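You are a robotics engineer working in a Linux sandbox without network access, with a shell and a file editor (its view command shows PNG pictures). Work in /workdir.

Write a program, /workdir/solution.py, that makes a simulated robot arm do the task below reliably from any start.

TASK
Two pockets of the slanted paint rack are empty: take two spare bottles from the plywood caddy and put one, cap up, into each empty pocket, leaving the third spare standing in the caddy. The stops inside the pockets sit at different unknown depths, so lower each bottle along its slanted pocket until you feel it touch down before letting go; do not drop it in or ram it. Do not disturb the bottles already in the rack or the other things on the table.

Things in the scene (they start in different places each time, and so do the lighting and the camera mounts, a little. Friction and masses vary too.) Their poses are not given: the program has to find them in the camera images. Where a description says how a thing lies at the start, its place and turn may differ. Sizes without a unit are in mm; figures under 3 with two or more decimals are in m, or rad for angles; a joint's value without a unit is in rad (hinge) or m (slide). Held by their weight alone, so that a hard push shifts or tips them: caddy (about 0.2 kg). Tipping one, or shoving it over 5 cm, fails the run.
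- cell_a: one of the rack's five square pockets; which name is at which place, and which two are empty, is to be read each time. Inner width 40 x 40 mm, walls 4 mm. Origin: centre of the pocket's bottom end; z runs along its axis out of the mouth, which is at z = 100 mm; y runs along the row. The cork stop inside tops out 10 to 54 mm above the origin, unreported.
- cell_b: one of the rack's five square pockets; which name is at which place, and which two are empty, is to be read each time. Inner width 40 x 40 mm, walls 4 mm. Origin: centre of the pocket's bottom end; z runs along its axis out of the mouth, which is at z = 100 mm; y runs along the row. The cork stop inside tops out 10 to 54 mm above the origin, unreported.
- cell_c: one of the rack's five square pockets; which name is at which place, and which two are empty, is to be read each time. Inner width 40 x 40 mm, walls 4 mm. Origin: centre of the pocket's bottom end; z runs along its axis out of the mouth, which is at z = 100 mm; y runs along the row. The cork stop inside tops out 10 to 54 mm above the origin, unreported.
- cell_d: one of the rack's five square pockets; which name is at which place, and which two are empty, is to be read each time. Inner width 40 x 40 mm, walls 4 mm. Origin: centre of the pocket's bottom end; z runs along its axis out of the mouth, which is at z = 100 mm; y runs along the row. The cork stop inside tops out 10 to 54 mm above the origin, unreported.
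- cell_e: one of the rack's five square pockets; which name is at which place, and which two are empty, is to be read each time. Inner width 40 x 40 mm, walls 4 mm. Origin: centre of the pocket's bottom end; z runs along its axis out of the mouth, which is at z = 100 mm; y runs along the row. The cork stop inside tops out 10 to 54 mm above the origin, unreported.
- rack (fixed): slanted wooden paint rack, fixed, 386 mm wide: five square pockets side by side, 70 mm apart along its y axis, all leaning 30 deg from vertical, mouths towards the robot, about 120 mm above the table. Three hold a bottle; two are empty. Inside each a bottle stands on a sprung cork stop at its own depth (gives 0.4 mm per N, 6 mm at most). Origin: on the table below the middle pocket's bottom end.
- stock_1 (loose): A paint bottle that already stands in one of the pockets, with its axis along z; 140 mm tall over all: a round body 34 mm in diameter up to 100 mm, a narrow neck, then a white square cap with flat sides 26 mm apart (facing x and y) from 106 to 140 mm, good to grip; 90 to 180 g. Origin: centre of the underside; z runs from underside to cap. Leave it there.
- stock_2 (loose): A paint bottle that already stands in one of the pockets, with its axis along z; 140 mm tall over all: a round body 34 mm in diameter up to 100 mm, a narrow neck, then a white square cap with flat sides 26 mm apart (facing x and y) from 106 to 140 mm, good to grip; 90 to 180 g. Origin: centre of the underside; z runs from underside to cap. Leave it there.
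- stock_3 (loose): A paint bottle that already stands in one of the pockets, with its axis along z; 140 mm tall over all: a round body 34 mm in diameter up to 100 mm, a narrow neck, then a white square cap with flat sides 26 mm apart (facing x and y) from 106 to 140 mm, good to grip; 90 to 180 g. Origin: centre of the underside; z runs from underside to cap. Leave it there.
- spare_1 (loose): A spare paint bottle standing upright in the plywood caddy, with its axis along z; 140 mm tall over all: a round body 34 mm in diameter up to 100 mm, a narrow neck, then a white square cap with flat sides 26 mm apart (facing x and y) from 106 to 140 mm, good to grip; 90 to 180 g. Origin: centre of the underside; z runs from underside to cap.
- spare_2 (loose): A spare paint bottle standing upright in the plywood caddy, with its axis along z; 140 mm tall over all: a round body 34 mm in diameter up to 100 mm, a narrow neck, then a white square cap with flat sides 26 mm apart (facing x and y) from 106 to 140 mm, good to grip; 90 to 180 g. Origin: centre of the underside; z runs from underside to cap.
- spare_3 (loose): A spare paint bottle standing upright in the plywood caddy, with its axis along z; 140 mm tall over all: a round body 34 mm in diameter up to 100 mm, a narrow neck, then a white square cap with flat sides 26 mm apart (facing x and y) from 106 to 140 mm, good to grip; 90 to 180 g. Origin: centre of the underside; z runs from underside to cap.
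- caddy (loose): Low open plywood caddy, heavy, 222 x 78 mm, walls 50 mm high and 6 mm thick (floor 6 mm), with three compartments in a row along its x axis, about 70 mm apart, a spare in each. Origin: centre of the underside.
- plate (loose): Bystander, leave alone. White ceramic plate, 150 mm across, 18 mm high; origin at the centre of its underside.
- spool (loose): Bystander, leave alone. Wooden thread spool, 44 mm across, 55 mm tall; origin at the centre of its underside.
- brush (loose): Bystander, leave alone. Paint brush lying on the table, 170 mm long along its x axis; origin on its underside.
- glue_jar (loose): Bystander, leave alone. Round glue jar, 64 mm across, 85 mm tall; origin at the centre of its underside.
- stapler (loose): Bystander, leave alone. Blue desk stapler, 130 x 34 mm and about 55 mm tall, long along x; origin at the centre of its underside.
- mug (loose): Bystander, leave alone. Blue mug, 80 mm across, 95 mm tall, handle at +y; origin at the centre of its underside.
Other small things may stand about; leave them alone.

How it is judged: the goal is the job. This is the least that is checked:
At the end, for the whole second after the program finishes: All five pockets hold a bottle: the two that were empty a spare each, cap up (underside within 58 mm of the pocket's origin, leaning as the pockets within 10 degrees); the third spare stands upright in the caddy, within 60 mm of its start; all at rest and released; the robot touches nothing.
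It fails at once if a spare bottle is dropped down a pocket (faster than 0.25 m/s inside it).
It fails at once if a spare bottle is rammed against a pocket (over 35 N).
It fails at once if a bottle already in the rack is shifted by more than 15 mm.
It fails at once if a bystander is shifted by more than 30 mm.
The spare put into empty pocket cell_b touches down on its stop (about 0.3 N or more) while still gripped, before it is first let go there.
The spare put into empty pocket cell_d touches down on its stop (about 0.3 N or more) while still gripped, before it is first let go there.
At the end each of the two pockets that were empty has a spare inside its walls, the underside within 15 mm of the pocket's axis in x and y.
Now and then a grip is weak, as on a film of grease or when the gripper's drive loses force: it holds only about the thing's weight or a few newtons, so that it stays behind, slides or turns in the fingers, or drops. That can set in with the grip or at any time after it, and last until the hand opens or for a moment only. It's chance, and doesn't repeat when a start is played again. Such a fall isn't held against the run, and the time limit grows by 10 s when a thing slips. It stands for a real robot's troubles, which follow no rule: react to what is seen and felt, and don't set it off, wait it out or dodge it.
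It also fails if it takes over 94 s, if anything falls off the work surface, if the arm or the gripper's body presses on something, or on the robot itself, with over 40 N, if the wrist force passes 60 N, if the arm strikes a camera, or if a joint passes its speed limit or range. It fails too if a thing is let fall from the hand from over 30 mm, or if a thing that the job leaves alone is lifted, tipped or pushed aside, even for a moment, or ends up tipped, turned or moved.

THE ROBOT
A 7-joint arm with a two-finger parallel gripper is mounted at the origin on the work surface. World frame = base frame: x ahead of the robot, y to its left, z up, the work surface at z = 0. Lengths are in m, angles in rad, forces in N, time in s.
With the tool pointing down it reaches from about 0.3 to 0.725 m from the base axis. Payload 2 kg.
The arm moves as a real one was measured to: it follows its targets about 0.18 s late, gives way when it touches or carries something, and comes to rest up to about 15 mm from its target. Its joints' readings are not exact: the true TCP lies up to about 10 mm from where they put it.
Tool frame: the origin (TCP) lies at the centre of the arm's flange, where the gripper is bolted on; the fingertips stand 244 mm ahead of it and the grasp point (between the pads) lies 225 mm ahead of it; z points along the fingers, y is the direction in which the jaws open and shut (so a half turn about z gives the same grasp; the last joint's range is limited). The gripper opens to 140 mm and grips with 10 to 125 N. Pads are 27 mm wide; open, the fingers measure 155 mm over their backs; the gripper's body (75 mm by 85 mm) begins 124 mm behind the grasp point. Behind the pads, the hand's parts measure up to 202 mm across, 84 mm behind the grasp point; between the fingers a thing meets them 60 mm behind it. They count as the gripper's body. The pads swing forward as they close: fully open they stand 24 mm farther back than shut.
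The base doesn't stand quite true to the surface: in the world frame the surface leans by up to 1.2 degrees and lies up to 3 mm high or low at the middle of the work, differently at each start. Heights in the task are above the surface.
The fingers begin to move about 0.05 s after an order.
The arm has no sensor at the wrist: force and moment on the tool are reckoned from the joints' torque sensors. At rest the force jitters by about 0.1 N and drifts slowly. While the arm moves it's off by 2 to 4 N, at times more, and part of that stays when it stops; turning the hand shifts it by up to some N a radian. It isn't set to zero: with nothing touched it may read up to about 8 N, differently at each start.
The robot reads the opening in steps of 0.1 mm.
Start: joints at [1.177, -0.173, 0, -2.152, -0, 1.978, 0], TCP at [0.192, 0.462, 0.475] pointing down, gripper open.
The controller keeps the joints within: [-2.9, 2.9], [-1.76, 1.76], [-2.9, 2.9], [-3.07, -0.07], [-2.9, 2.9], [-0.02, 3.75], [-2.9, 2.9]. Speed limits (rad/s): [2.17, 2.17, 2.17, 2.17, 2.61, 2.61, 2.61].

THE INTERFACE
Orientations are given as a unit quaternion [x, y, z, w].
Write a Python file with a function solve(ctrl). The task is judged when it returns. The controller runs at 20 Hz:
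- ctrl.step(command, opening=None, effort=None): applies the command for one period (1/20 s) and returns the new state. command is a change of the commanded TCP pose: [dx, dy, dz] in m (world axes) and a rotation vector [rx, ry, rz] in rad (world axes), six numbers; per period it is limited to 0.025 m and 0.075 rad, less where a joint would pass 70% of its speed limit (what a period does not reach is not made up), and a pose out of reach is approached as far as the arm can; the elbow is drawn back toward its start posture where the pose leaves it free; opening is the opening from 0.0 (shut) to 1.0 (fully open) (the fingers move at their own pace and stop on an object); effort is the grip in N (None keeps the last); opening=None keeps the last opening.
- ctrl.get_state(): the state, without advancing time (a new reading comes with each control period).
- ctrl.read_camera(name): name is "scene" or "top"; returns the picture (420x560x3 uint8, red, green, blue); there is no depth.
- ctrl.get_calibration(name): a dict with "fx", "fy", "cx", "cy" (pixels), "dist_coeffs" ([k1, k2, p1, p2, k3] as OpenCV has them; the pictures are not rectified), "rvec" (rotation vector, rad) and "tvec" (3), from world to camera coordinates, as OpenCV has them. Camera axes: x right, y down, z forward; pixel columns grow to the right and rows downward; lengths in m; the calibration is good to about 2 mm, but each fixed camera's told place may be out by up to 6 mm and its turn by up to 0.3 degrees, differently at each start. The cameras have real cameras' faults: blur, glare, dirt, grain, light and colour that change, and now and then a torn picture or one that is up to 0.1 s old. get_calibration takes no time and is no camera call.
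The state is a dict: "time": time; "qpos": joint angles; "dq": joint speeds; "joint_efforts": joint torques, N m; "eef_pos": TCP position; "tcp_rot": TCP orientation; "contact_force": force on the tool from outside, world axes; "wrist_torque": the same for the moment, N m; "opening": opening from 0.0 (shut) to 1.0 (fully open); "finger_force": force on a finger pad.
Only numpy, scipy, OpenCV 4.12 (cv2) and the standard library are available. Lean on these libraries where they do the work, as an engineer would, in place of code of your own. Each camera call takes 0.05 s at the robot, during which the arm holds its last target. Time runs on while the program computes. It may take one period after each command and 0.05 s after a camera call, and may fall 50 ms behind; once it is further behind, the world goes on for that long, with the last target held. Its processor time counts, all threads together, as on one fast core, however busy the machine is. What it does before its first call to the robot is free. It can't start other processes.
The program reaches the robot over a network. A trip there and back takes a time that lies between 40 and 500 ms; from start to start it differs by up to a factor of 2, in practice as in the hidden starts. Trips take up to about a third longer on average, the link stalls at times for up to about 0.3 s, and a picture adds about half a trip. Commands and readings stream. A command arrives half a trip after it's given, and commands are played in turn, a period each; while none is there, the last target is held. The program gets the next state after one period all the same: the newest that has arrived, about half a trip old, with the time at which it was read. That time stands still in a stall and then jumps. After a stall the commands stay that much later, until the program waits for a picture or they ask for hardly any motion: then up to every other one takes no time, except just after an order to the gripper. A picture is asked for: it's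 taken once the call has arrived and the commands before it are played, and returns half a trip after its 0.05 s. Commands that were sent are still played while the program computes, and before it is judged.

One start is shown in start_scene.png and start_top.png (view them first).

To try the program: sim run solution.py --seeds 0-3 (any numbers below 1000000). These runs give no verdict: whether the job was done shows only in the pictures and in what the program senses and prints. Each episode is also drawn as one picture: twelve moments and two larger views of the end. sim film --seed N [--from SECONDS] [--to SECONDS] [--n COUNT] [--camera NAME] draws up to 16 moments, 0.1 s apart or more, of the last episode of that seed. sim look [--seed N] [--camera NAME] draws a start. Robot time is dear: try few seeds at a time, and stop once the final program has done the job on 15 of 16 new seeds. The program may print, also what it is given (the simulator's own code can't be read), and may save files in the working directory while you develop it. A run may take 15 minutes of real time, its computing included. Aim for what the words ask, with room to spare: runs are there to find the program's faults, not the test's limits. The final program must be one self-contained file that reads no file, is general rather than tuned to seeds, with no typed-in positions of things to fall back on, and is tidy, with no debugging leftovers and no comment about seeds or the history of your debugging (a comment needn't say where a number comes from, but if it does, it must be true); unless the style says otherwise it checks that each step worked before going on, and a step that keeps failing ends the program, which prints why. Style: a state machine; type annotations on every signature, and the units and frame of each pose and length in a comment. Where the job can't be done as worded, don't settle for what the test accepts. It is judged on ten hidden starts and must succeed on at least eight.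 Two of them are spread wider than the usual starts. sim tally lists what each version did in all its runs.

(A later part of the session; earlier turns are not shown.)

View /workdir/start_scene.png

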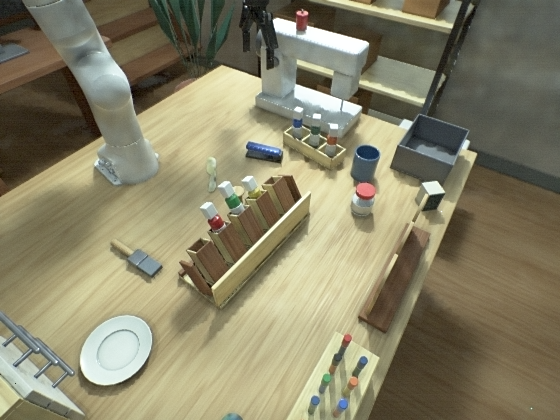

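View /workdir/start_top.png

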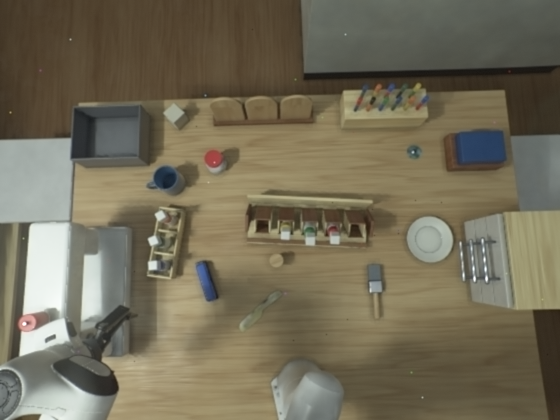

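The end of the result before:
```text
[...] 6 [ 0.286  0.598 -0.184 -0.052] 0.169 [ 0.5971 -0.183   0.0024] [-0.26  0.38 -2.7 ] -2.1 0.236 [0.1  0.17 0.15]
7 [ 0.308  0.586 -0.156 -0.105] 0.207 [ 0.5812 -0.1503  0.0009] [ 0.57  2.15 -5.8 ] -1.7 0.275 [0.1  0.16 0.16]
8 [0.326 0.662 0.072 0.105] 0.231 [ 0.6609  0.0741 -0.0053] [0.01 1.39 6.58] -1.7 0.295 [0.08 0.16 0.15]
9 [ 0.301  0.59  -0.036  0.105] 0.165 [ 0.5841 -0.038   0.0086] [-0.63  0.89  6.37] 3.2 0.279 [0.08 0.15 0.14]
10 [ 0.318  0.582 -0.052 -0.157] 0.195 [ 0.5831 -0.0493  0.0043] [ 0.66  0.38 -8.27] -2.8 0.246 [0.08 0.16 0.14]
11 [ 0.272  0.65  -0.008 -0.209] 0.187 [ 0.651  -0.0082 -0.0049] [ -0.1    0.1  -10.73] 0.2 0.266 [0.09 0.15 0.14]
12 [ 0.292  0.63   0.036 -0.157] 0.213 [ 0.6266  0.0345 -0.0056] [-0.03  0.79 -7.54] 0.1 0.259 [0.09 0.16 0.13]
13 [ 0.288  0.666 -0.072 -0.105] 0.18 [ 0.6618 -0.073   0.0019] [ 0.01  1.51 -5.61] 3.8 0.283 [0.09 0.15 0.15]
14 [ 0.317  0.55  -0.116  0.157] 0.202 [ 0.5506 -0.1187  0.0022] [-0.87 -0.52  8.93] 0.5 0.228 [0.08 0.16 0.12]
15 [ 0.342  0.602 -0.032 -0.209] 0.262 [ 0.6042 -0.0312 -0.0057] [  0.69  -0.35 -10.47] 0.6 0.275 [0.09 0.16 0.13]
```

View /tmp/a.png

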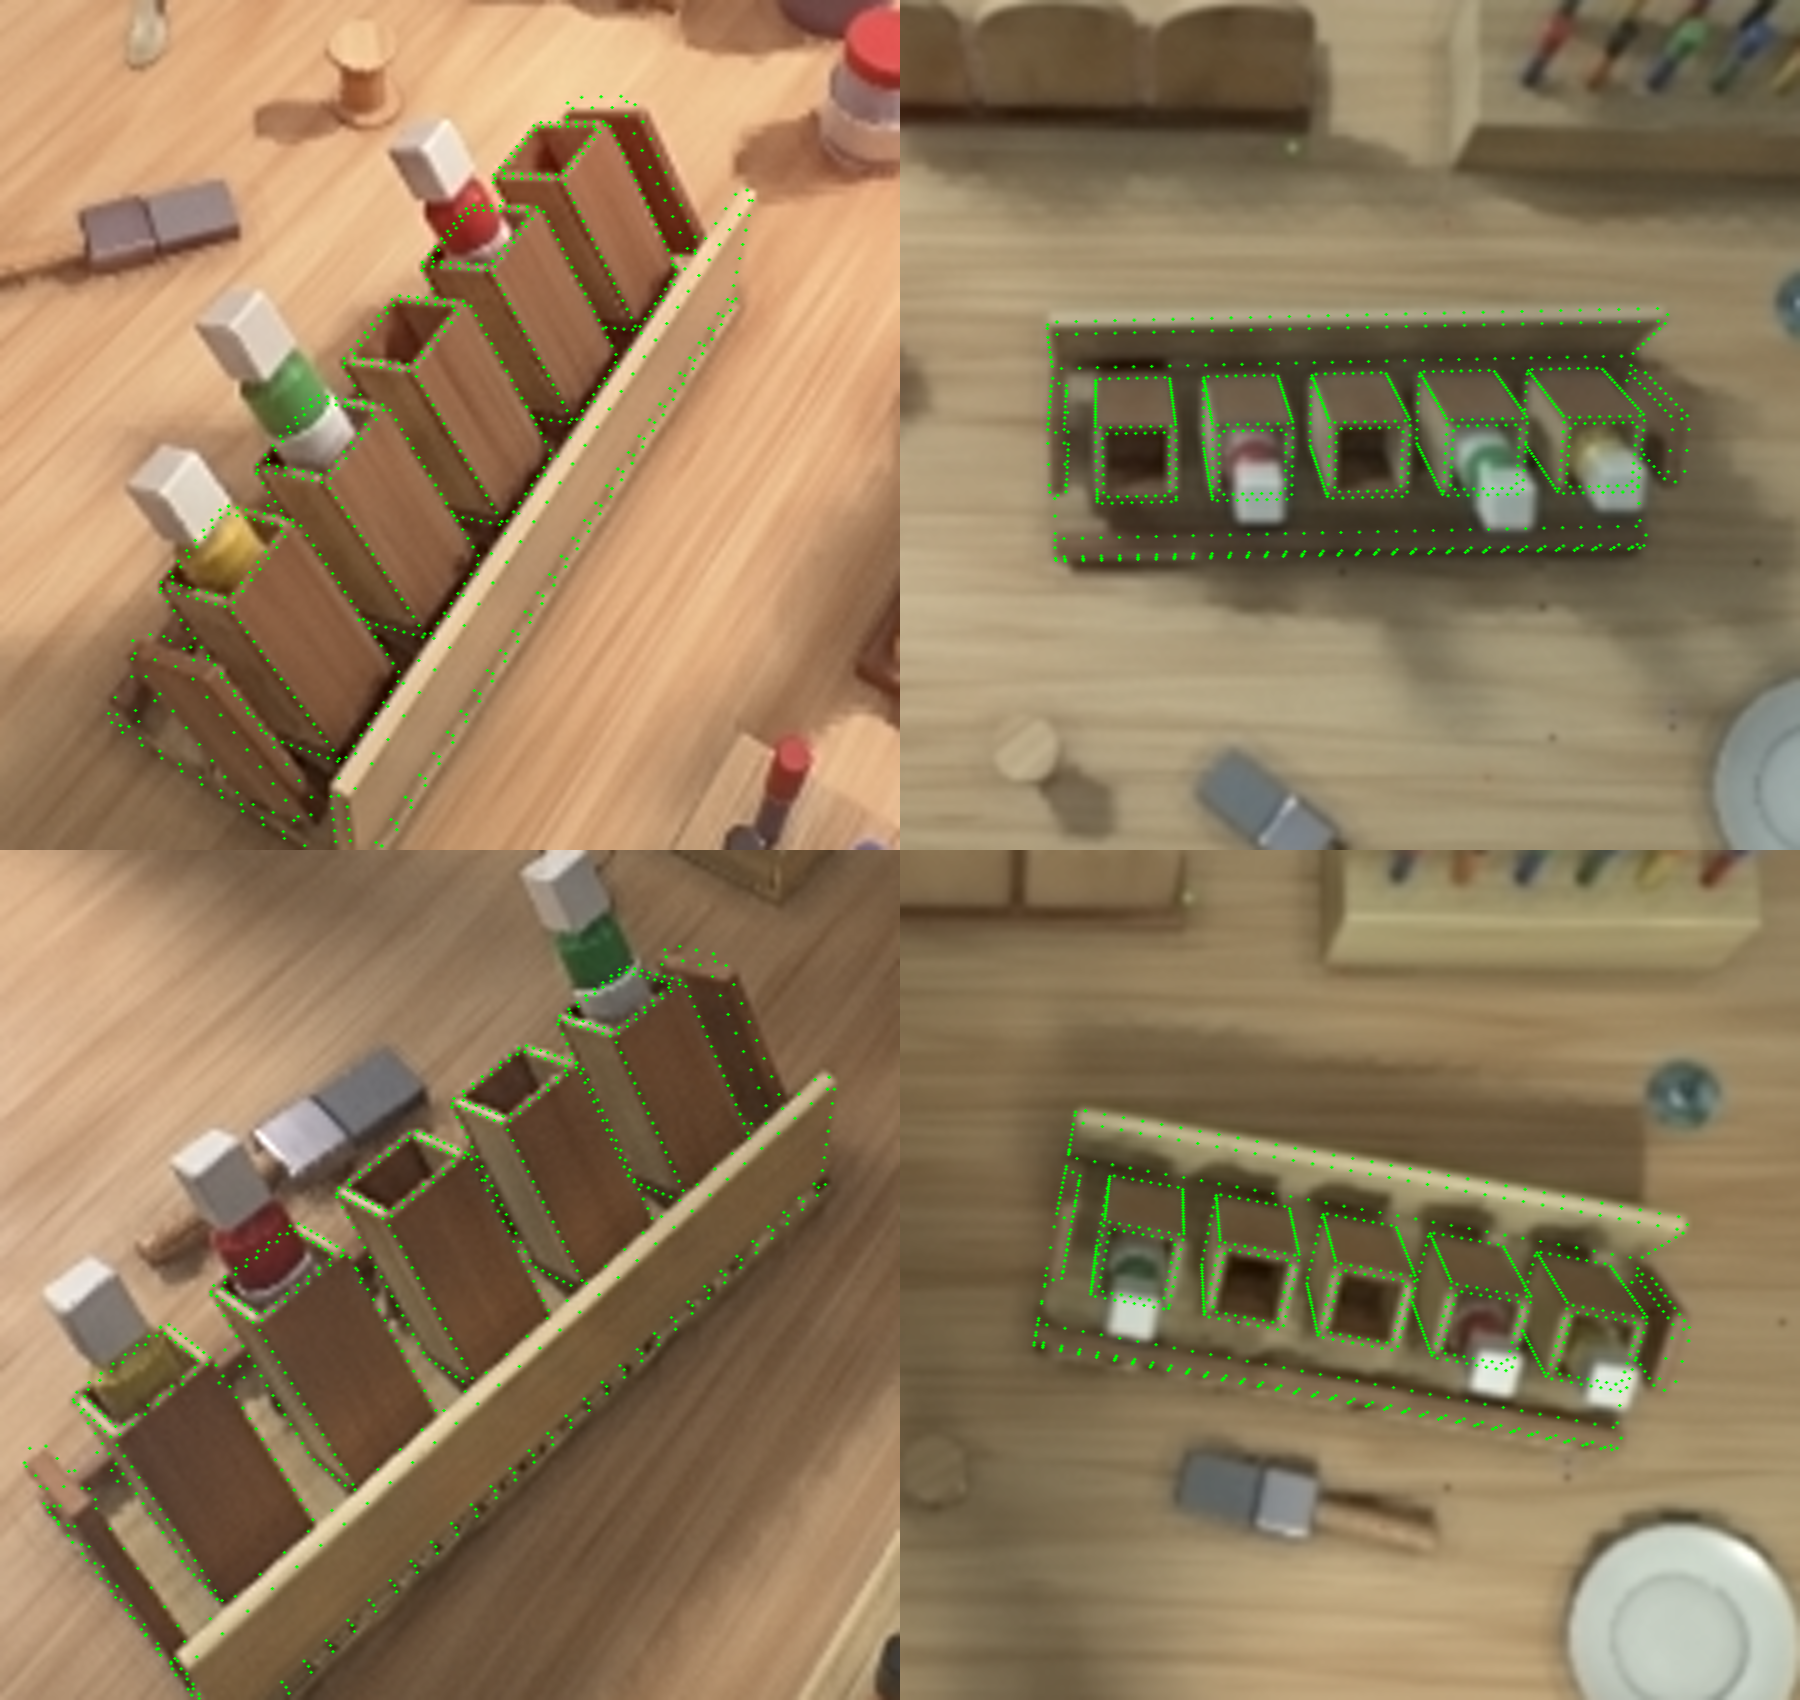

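```bash
cd /workdir/dev; cat > t2.py <<'E'
from vis import *
import pickle
R=pickle.load(open('/tmp/racks.pkl','rb'));VV={s:load(s) for s in R}
D=dict(D)
def refit(s,only):
    Q,off=R[s];V=VV[s];B=rack_boxes(D)
    if only:
        w=join([box_wire(b,.005) for b in B[:5]]+[place(pocket(i),square(.02,.02,.1,.005)) for i in range(5)])
        W=[visible(w,Q.inverse().apply(v.camera.centre),B) for v in V]
    else: W=[rack_wire(Q.inverse().apply(v.camera.centre),.005,D=D) for v in V]
    n=off/np.linalg.norm(off)
    mk=lambda q:Q@pose(z=.1)@Pose(turn(q[3:6]),q[:3])@pose(z=-.1)
    def f(q):
        return sum(v.response(place(mk(q),w)[0]+sg*(off+q[6]*n),place(mk(q),w)[1]).mean() for v,w,sg in zip(V,W,(1,-1)))
    q,_=climb(f,[.001]*3+[.005]*3+[.001]);R[s]=(mk(q),off+q[6]*n);return q
for s in R: refit(s,True)
def tot(D):
    B=rack_boxes(D);w=join([box_wire(b,.008) for b in B[5:]]);sc=0
    for s,(Q,off) in R.items():
        for v,sg in zip(VV[s],(1,-1)):
            p,t=place(Q,visible(w,Q.inverse().apply(v.camera.centre),B));sc+=v.response(p+sg*off,t).mean()
    return sc/32
for it in range(2):
  for k in D:
    if k=='pw':continue
    c=D[k]+np.arange(-6,7)*(.0015 if it==0 else .0005);r=[tot({**D,k:x}) for x in c];D[k]=round(c[np.argmax(r)],4)
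  print(D,max(r))
print(np.array([refit(s,False) for s in R]).round(4)*1e3)
pickle.dump(R,open('/tmp/racks2.pkl','wb'))
ims=[]
for s in (8,4):
    Q,off=R[s];row=[]
    for v,sg in zip(VV[s],(1,-1)):
        w=place(Q,rack_wire(Q.inverse().apply(v.camera.centre),.008,D=D));w[0]+=sg*off;c=v.camera.project(Q.apply([-.02,0,.06])).astype(int)
        row.append(draw(v,w,(c[0]-90,c[1]-70,c[0]+90,c[1]+100)))
    ims.append(np.hstack(row))
cv2.imwrite('/tmp/a.png',np.vstack(ims))
E
OMP_NUM_THREADS=1 python3 t2.py
```

View /tmp/a.png

```text
{'bx0': np.float64(0.0405), 'bx1': np.float64(0.0395), 'bz': np.float64(0.097), 'by': np.float64(0.1915), 'cy0': np.float64(0.1815), 'cy1': np.float64(0.193), 'cx0': np.float64(-0.0215), 'cx1': np.float64(0.029), 'cz': np.float64(0.0875), 'px0': np.float64(-0.0885), 'px1': np.float64(0.056), 'pz': np.float64(0.0065), 'lx1': np.float64(-0.078), 'lz': np.float64(0.0245), 'pw': 0.024} 0.30158923309428404
{'bx0': np.float64(0.0395), 'bx1': np.float64(0.0395), 'bz': np.float64(0.094), 'by': np.float64(0.1885), 'cy0': np.float64(0.1785), 'cy1': np.float64(0.19), 'cx0': np.float64(-0.0245), 'cx1': np.float64(0.026), 'cz': np.float64(0.0845), 'px0': np.float64(-0.0915), 'px1': np.float64(0.053), 'pz': np.float64(0.0035), 'lx1': np.float64(-0.081), 'lz': np.float64(0.0215), 'pw': 0.024} nan
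[[-0.1 -0.1 -0.1 -0.6 -0.6 -0.6 -0.1]
 [-0.1 -0.1 -0.1 -0.6 -0.6 -0.6 -0.1]
 [-0.1 -0.1 -0.1 -0.6 -0.6 -0.6 -0.1]
 [-0.1 -0.1 -0.1 -0.6 -0.6 -0.6 -0.1]
 [-0.1 -0.1 -0.1 -0.6 -0.6 -0.6 -0.1]
 [-0.1 -0.1 -0.1 -0.6 -0.6 -0.6 -0.1]
 [-0.1 -0.1 -0.1 -0.6 -0.6 -0.6 -0.1]
 [-0.1 -0.1 -0.1 -0.6 -0.6 -0.6 -0.1]
 [-0.1 -0.1 -0.1 -0.6 -0.6 -0.6 -0.1]
 [-0.1 -0.1 -0.1 -0.6 -0.6 -0.6 -0.1]
 [-0.1 -0.1 -0.1 -0.6 -0.6 -0.6 -0.1]
 [-0.1 -0.1 -0.1 -0.6 -0.6 -0.6 -0.1]
 [-0.1 -0.1 -0.1 -0.6 -0.6 -0.6 -0.1]
 [-0.1 -0.1 -0.1 -0.6 -0.6 -0.6 -0.1]
 [-0.1 -0.1 -0.1 -0.6 -0.6 -0.6 -0.1]
 [-0.1 -0.1 -0.1 -0.6 -0.6 -0.6 -0.1]]
/workdir/dev/vis.py:62: RuntimeWarning: invalid value encountered in divide
  return np.stack([a+f*(b-a),np.tile((b-a)/L,(n,1))])
```

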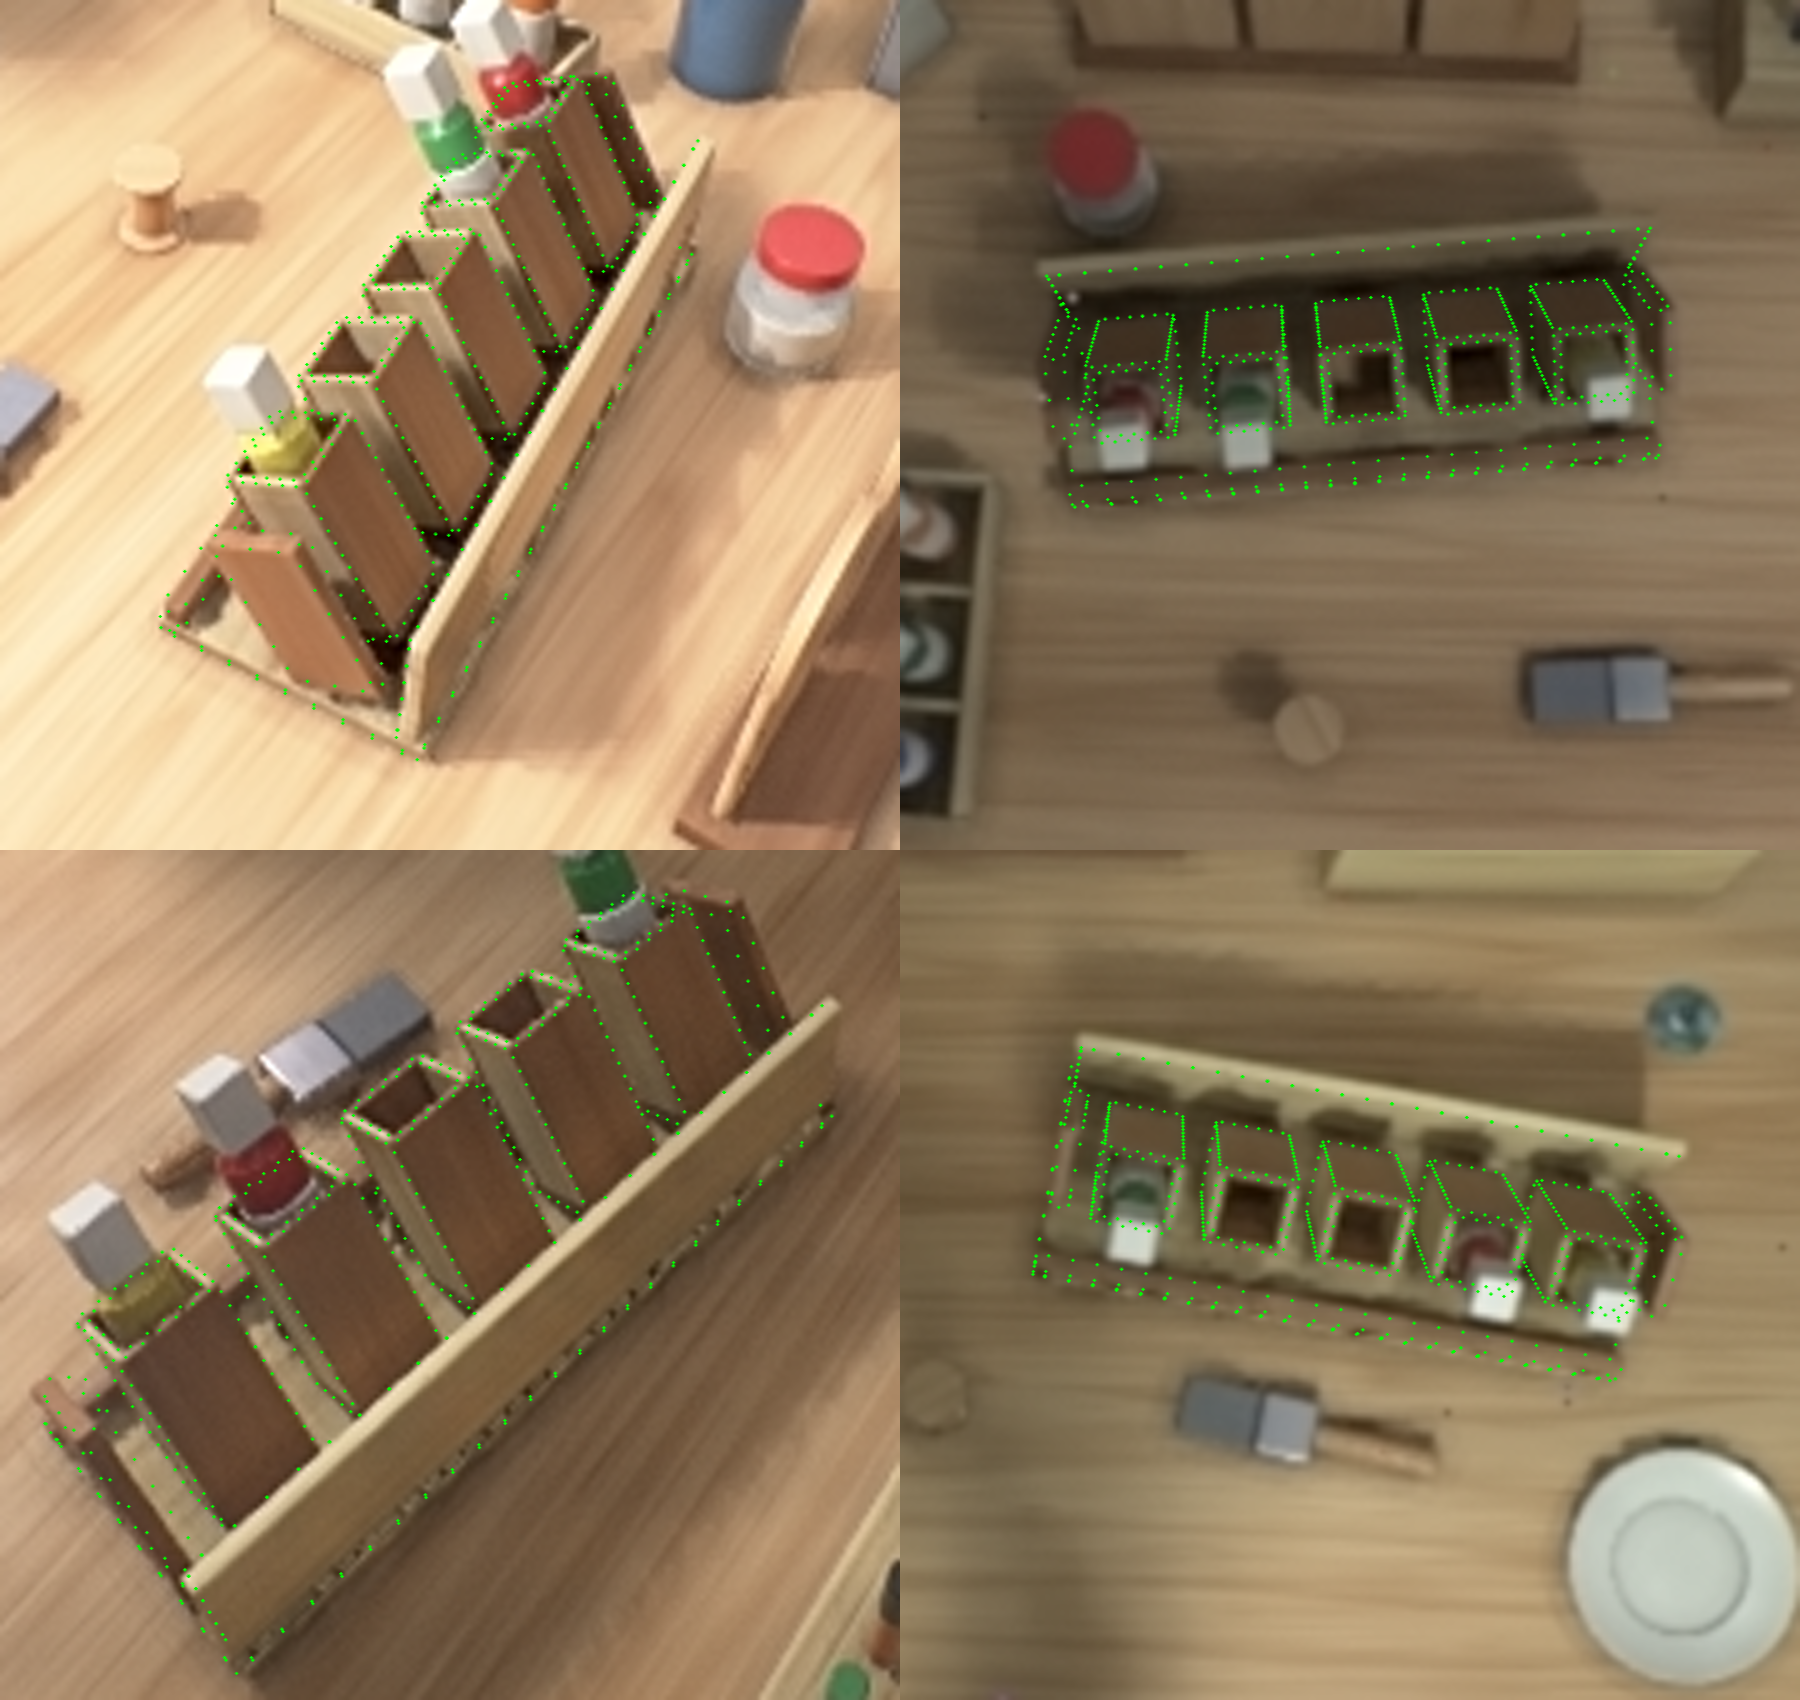

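```bash
cd /workdir/dev; sed -i 's/^D=dict.*/D=dict(bx0=.040,bx1=.048,bz=.097,by=.192,cy0=.182,cy1=.193,cx0=-.022,cx1=.028,cz=.0875,px0=-.088,px1=.052,pz=.008,lx1=-.078,lz=.024,pw=.024)/' vis.py
cat >> vis.py <<'E'
def caddy_boxes():
    I=pose();z=(0,.05)
    return [box(I,(-.111,.111),y,z) for y in((-.039,-.033),(.033,.039))]+[box(I,(x-.003,x+.003),(-.034,.034),z) for x in(-.108,-.036,.036,.108)]
def caddy_wire(eye,step):
    w=join([box_wire(box(pose(),(-.111,.111),(-.039,.039),(0,.05)),step)]+[place(pose(x),square(.033,.033,.05,step)) for x in(-.072,0,.072)])
    return visible(w,eye,caddy_boxes())
CAP=box(pose(),(-.013,.013),(-.013,.013),(.106,.14))
def bottle_wire(eye,step=.004,rings=(0.,.02,.07,.1),cap=True):
    a0=np.arctan2(eye[1],eye[0]);R=.017;out=[]
    for s in(-1,1):
        e=R*np.array([np.cos(a0+s*np.pi/2),np.sin(a0+s*np.pi/2),0]);out.append(segment(e,e+.1*EZ,step))
    a=a0+np.linspace(-1.3,1.3,round(2.6*R/step));c,s=np.cos(a),np.sin(a)
    for z in rings: out.append(np.stack([np.c_[R*c,R*s,0*c+z],np.c_[-s,c,0*c]]))
    if cap: out.append(box_wire(CAP,step))
    return visible(join(out),eye,[CAP])
E
cat > t3.py <<'E'
from vis import *
import pickle,time
R=pickle.load(open('/tmp/racks.pkl','rb'))
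ims=[]
for s in range(16):
    V=load(s);Q,off=R[s];t0=time.time()
    for v,sg in zip(V,(1,-1)): v.camera.centre=v.camera.centre-sg*off
    occ=[]
    for i in range(5):
        F=Q@pocket(i);ds=np.arange(.004,.058,.002);sc=0
        for v in V:
            w=visible(box_wire(CAP,.004),(F@pose(z=.03)).inverse().apply(v.camera.centre),[CAP]);p,t=place(F@pose(x=-.003),w)
            sc=sc+v.response(p+ds[:,None,None]*F.rot[:,2],t).mean(1)/2
        k=sc.argmax();c=(F@pose(x=-.003,z=ds[k])).apply([[0,0,.14]]);wh=[]
        for v in V:
            u=v.camera.project(c)[0];col=cv2.getRectSubPix(v.image,(3,3),tuple(u)).mean((0,1));ref=np.median(cv2.getRectSubPix(v.image,(101,101),tuple(u)).reshape(-1,3),0)
            wh.append(np.log(col[2]/col[0]*ref[0]/ref[2]))
        occ.append((sc[k],*wh))
    w=join([place(pose(x),square(.033,.033,.05,.012)) for x in(-.072,0,.072)]+[square(.111,.039,.05,.012)]+[place(pose(x),square(.013,.013,.14,.013)) for x in(-.07,0,.07)][:0])
    r=sweep(V[1],w,(.25,.72),(-.5,.5),np.radians(np.arange(-90,90,4)))
    r=[x for x in r if abs(Q.inverse().apply([x[1],x[2],0])[1])>.2 or abs(Q.inverse().apply([x[1],x[2],0])[0]+.02)>.1]
    print(s,' | '.join('%.2f %.2f %.2f'%o for o in occ),np.round(r[0],3),np.round([x for x in r if np.hypot(x[1]-r[0][1],x[2]-r[0][2])>.03][0],3),round(time.time()-t0,2))
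E
OMP_NUM_THREADS=1 python3 t3.py
```

```text
0 -0.04 0.39 -0.06 | 0.27 0.26 0.37 | 0.29 0.23 0.34 | 0.03 -0.04 0.10 | 0.22 0.20 0.30 [ 0.275  0.514  0.376 -0.105] [ 0.192  0.714  0.408 -0.314] 0.15
1 0.26 0.32 0.38 | 0.24 0.27 0.37 | -0.04 0.06 -0.06 | 0.23 0.30 0.34 | -0.02 0.00 0.02 [ 0.316  0.41   0.36  -0.105] [ 0.225  0.714  0.448 -0.244] 0.16
2 -0.02 -0.19 -0.05 | 0.26 0.49 0.42 | 0.27 0.34 0.43 | 0.02 -0.05 -0.02 | 0.26 0.19 0.39 [0.425 0.486 0.168 0.035] [0.232 0.618 0.428 1.292] 0.17
3 0.32 0.35 0.36 | 0.33 0.32 0.35 | -0.02 0.06 -0.14 | 0.37 0.30 0.35 | 0.01 0.02 -0.24 [0.394 0.43  0.32  0.105] [0.233 0.59  0.328 0.803] 0.17
4 0.27 0.35 0.43 | 0.26 0.33 0.43 | 0.03 0.00 0.00 | 0.03 -0.01 -0.07 | 0.34 0.34 0.46 [ 0.37   0.454  0.204 -0.035] [0.195 0.566 0.392 0.175] 0.17
5 0.25 0.38 0.27 | 0.23 0.36 0.28 | 0.02 -0.02 -0.01 | 0.31 0.30 0.28 | 0.04 -0.11 -0.02 [0.397 0.474 0.204 0.105] [ 0.234  0.558  0.14  -1.431] 0.17
6 0.28 0.32 0.41 | -0.03 -0.03 0.04 | 0.30 0.31 0.41 | 0.29 0.29 0.38 | 0.00 0.01 -0.11 [ 0.36   0.582  0.232 -0.175] [0.206 0.55  0.42  0.593] 0.16
7 -0.02 0.01 -0.06 | 0.28 0.39 0.44 | 0.29 0.38 0.47 | 0.02 -0.07 -0.07 | 0.36 0.37 0.43 [0.404 0.426 0.316 0.175] [0.183 0.49  0.348 0.454] 0.16
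8 0.18 0.40 0.40 | 0.03 0.06 -0.04 | 0.01 -0.04 -0.01 | 0.27 0.30 0.37 | 0.27 0.26 0.37 [ 0.398  0.454  0.348 -0.035] [0.22  0.594 0.408 0.942] 0.16
9 -0.00 -0.04 0.13 | 0.23 0.42 0.37 | 0.20 0.44 0.36 | 0.26 0.41 0.37 | 0.02 -0.11 0.09 [ 0.346  0.382  0.308 -0.175] [ 0.167  0.682  0.428 -0.454] 0.16
10 -0.03 -0.01 -0.01 | 0.28 0.31 0.46 | 0.34 0.30 0.46 | 0.30 0.35 0.47 | 0.03 -0.08 0.07 [ 0.356  0.366  0.328 -0.175] [0.194 0.402 0.488 0.105] 0.16
11 0.01 0.00 0.04 | 0.21 0.40 0.24 | 0.24 0.39 0.24 | 0.27 0.41 0.27 | 0.04 0.17 0.03 [ 0.314  0.47   0.272 -0.035] [0.165 0.602 0.328 1.012] 0.15
12 0.24 0.42 0.40 | 0.01 -0.02 -0.09 | 0.38 0.33 0.42 | 0.37 0.34 0.44 | 0.01 0.01 -0.07 [0.436 0.43  0.336 0.175] [ 0.222  0.374  0.252 -1.361] 0.15
13 0.25 0.43 0.39 | -0.01 0.06 0.02 | 0.27 0.42 0.39 | 0.30 0.41 0.41 | 0.05 0.04 0.09 [ 0.283  0.502  0.352 -0.175] [0.205 0.71  0.376 0.873] 0.16
14 0.29 0.34 0.35 | 0.37 0.36 0.36 | -0.02 0.00 -0.09 | -0.02 0.01 -0.02 | 0.39 0.35 0.37 [0.427 0.458 0.268 0.105] [0.16  0.622 0.336 1.152] 0.15
15 0.32 0.38 0.35 | 0.32 0.37 0.35 | 0.00 0.02 -0.06 | 0.02 0.02 -0.05 | 0.39 0.31 0.38 [0.416 0.522 0.328 0.035] [0.285 0.602 0.404 1.501] 0.15
```

```bash
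cd /workdir/dev; cat > perc.py <<'E'
def perceive(V):
    w=rack_wire(np.array([-.15,0,1.2]),.015); w=w[:,(w[0][:,2]>.07)&(abs(w[1][:,2])<.7)]
    r=sweep(V[1],w,(.35,.85),(-.4,.4),np.radians(np.arange(-45,46,3)))
    P=pose(r[0][1],r[0][2],0,r[0][3])
    W=[rack_wire(P.inverse().apply(v.camera.centre),.006) for v in V]
    nrm=np.cross(V[0].camera.centre-P.pos,V[1].camera.centre-P.pos);nrm/=np.linalg.norm(nrm)
    def mk(q): return P@pose(z=.1)@Pose(turn(q[3:6]),q[:3])@pose(z=-.1)
    def f(q,c):
        Q=mk(q);sc=0
        for v,w,sg in zip(V,W,(1,-1)):
            p,t=place(Q,w); sc+=v.response(p+sg*q[6]*nrm,t,c).mean()
        return sc/2
    q=np.zeros(7)
    d,sc=climb(lambda d:f(q+np.r_[d[:3],0,0,d[3:]],True),[.006,.006,.006,.03,.003],.05);q=q+np.r_[d[:3],0,0,d[3:]]
    for k in range(2):
        d,sc=climb(lambda d:f(q+d,False),[.002,.002,.002,.01,.01,.01,.001]);q=q+d
    Q=mk(q);off=q[6]*nrm
    for v,sg in zip(V,(1,-1)): v.camera.centre=v.camera.centre-sg*off
    occ=[]
    for i in range(5):
        F=Q@pocket(i);ds=np.arange(.004,.058,.002);sc=0
        for v in V:
            w=visible(box_wire(CAP,.004),(F@pose(z=.03)).inverse().apply(v.camera.centre),[CAP]);p,t=place(F@pose(x=-.003),w)
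            sc=sc+v.response(p+ds[:,None,None]*F.rot[:,2],t).mean(1)/2
        occ.append(sc.max())
    w=join([place(pose(x),square(.033,.033,.05,.012)) for x in(-.072,0,.072)]+[square(.111,.039,.05,.012)])
    r=sweep(V[1],w,(.25,.72),(-.5,.5),np.radians(np.arange(-90,90,4)))
    r=[x for x in r if abs(Q.inverse().apply([x[1],x[2],0])[1])>.2 or abs(Q.inverse().apply([x[1],x[2],0])[0]+.02)>.1]
    C=pose(r[0][1],r[0][2],0,r[0][3])
    W=[caddy_wire(C.inverse().apply(v.camera.centre),.008) for v in V]
    def g(q,c): return sum(v.response(*place(C@pose(*q),w),c).mean() for v,w in zip(V,W))/2
    q,sc=climb(lambda q:g(q,True),[.005,.005,.005,.03]);C=C@pose(*q)
    q,sc=climb(lambda q:g(q,False),[.002,.002,.002,.01]);C=C@pose(*q)
    S=[]
    for x in(-.07,0,.07):
        best=(-1,)
        sh=np.array([(a,b,0) for a in np.arange(-.014,.0141,.002) for b in np.arange(-.014,.0141,.002)])
        for yaw in np.radians(np.arange(-45,45,7.5)):
            B=C@pose(x,0,.006,yaw);sc=0
            for v in V:
                w=bottle_wire(B.inverse().apply(v.camera.centre),rings=(.07,));p,t=place(B,w[:,w[0][:,2]>.06]);sc=sc+v.response(p+sh[:,None],t).mean(1)/2
            if sc.max()>best[0]: best=(sc.max(),Pose(B.rot,B.pos+sh[sc.argmax()]))
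        B=best[1];W=[bottle_wire(B.inverse().apply(v.camera.centre),.003,rings=(.07,)) for v in V];W=[w[:,w[0][:,2]>.06] for w in W]
        q,sc=climb(lambda q:sum(v.response(*place(B@pose(*q),w)).mean() for v,w in zip(V,W))/2,[.002,.002,.002,.1])
        S.append((B@pose(*q),sc))
    return Q,occ,C,S
E
cat vis.py perc.py > vp.py
cat > t4.py <<'E'
from vp import *
ims=[]
for s in range(16):
    V=load(s);Q,occ,C,S=perceive(V)
    print(s,C.pos.round(3),[(list(map(float,(C.inverse().apply(B.pos)*1e3).round())),round(np.degrees(Rotation.from_matrix(C.rot.T@B.rot).as_rotvec()[2])),round(float(sc),2)) for B,sc in S])
    if s in(0,1,2,8,9,11):
        row=[]
        for v in V:
            w=join([place(B,bottle_wire(B.inverse().apply(v.camera.centre))) for B,_ in S]+[place(C,caddy_wire(C.inverse().apply(v.camera.centre),.01))]);c=v.camera.project(C.apply([0,0,.07])).astype(int)
            row.append(draw(v,w,(c[0]-40,c[1]-45,c[0]+40,c[1]+45),6))
        ims.append(np.hstack(row))
cv2.imwrite('/tmp/a.png',np.vstack([np.hstack(ims[i:i+2]) for i in(0,2,4)]))
E
OMP_NUM_THREADS=1 python3 t4.py
```

View /tmp/a.png

```text
0 [0.511 0.368 0.015] [([-70.0, 8.0, 7.0], 10, 0.29), ([-7.0, 5.0, 6.0], -16, 0.25), ([77.0, -7.0, 6.0], -33, 0.3)]
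1 [ 0.411  0.358 -0.013] [([-64.0, 1.0, 15.0], 20, 0.32), ([0.0, 2.0, 15.0], 8, 0.25), ([71.0, 9.0, 8.0], -3, 0.2)]
2 [0.484 0.168 0.005] [([-67.0, 3.0, 8.0], -26, 0.34), ([-9.0, 2.0, 8.0], -10, 0.32), ([74.0, -9.0, 6.0], 2, 0.3)]
3 [ 0.431  0.317 -0.006] [([-66.0, -4.0, 8.0], -2, 0.32), ([-2.0, -6.0, 10.0], -22, 0.31), ([73.0, -10.0, 13.0], -17, 0.3)]
4 [0.453 0.203 0.005] [([-66.0, -3.0, 10.0], -35, 0.32), ([7.0, -1.0, 7.0], 37, 0.3), ([76.0, -4.0, 8.0], -15, 0.29)]
5 [ 0.473  0.206 -0.004] [([-71.0, -3.0, 10.0], -13, 0.34), ([-6.0, -6.0, 8.0], -44, 0.32), ([76.0, -4.0, 9.0], -42, 0.32)]
6 [0.581 0.229 0.001] [([-74.0, 5.0, 9.0], -27, 0.37), ([4.0, 5.0, 9.0], -40, 0.34), ([66.0, 6.0, 8.0], -18, 0.3)]
7 [0.427 0.311 0.007] [([-72.0, -3.0, 4.0], -23, 0.31), ([0.0, 8.0, 4.0], 0, 0.29), ([63.0, -3.0, 6.0], 33, 0.32)]
8 [ 0.454  0.35  -0.012] [([-71.0, 2.0, 9.0], -1, 0.37), ([-3.0, -3.0, 9.0], -28, 0.33), ([74.0, 0.0, 10.0], -41, 0.32)]
9 [0.381 0.308 0.004] [([-59.0, -1.0, 15.0], -22, 0.25), ([2.0, 1.0, 10.0], -22, 0.29), ([74.0, 0.0, 8.0], 45, 0.25)]
10 [0.365 0.329 0.005] [([-76.0, 3.0, 3.0], 36, 0.3), ([-5.0, -16.0, 6.0], 12, 0.25), ([74.0, -6.0, 9.0], 23, 0.24)]
11 [ 0.471  0.276 -0.014] [([-66.0, -4.0, 11.0], -1, 0.27), ([-4.0, 2.0, 15.0], 3, 0.29), ([63.0, -11.0, 12.0], 11, 0.33)]
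12 [ 0.431  0.34  -0.015] [([-68.0, -1.0, 12.0], 19, 0.33), ([1.0, 3.0, 8.0], 17, 0.33), ([76.0, 5.0, 12.0], 3, 0.31)]
13 [ 0.505  0.353 -0.   ] [([-67.0, 3.0, 9.0], -27, 0.31), ([7.0, 8.0, 7.0], -8, 0.32), ([66.0, 3.0, 7.0], -31, 0.31)]
14 [ 0.459  0.268 -0.006] [([-74.0, 2.0, 11.0], 13, 0.39), ([-2.0, -8.0, 10.0], -2, 0.35), ([67.0, -5.0, 12.0], -33, 0.34)]
15 [ 0.524  0.331 -0.008] [([-74.0, -10.0, 12.0], 6, 0.38), ([7.0, 1.0, 11.0], 5, 0.31), ([71.0, -3.0, 11.0], -1, 0.28)]
```

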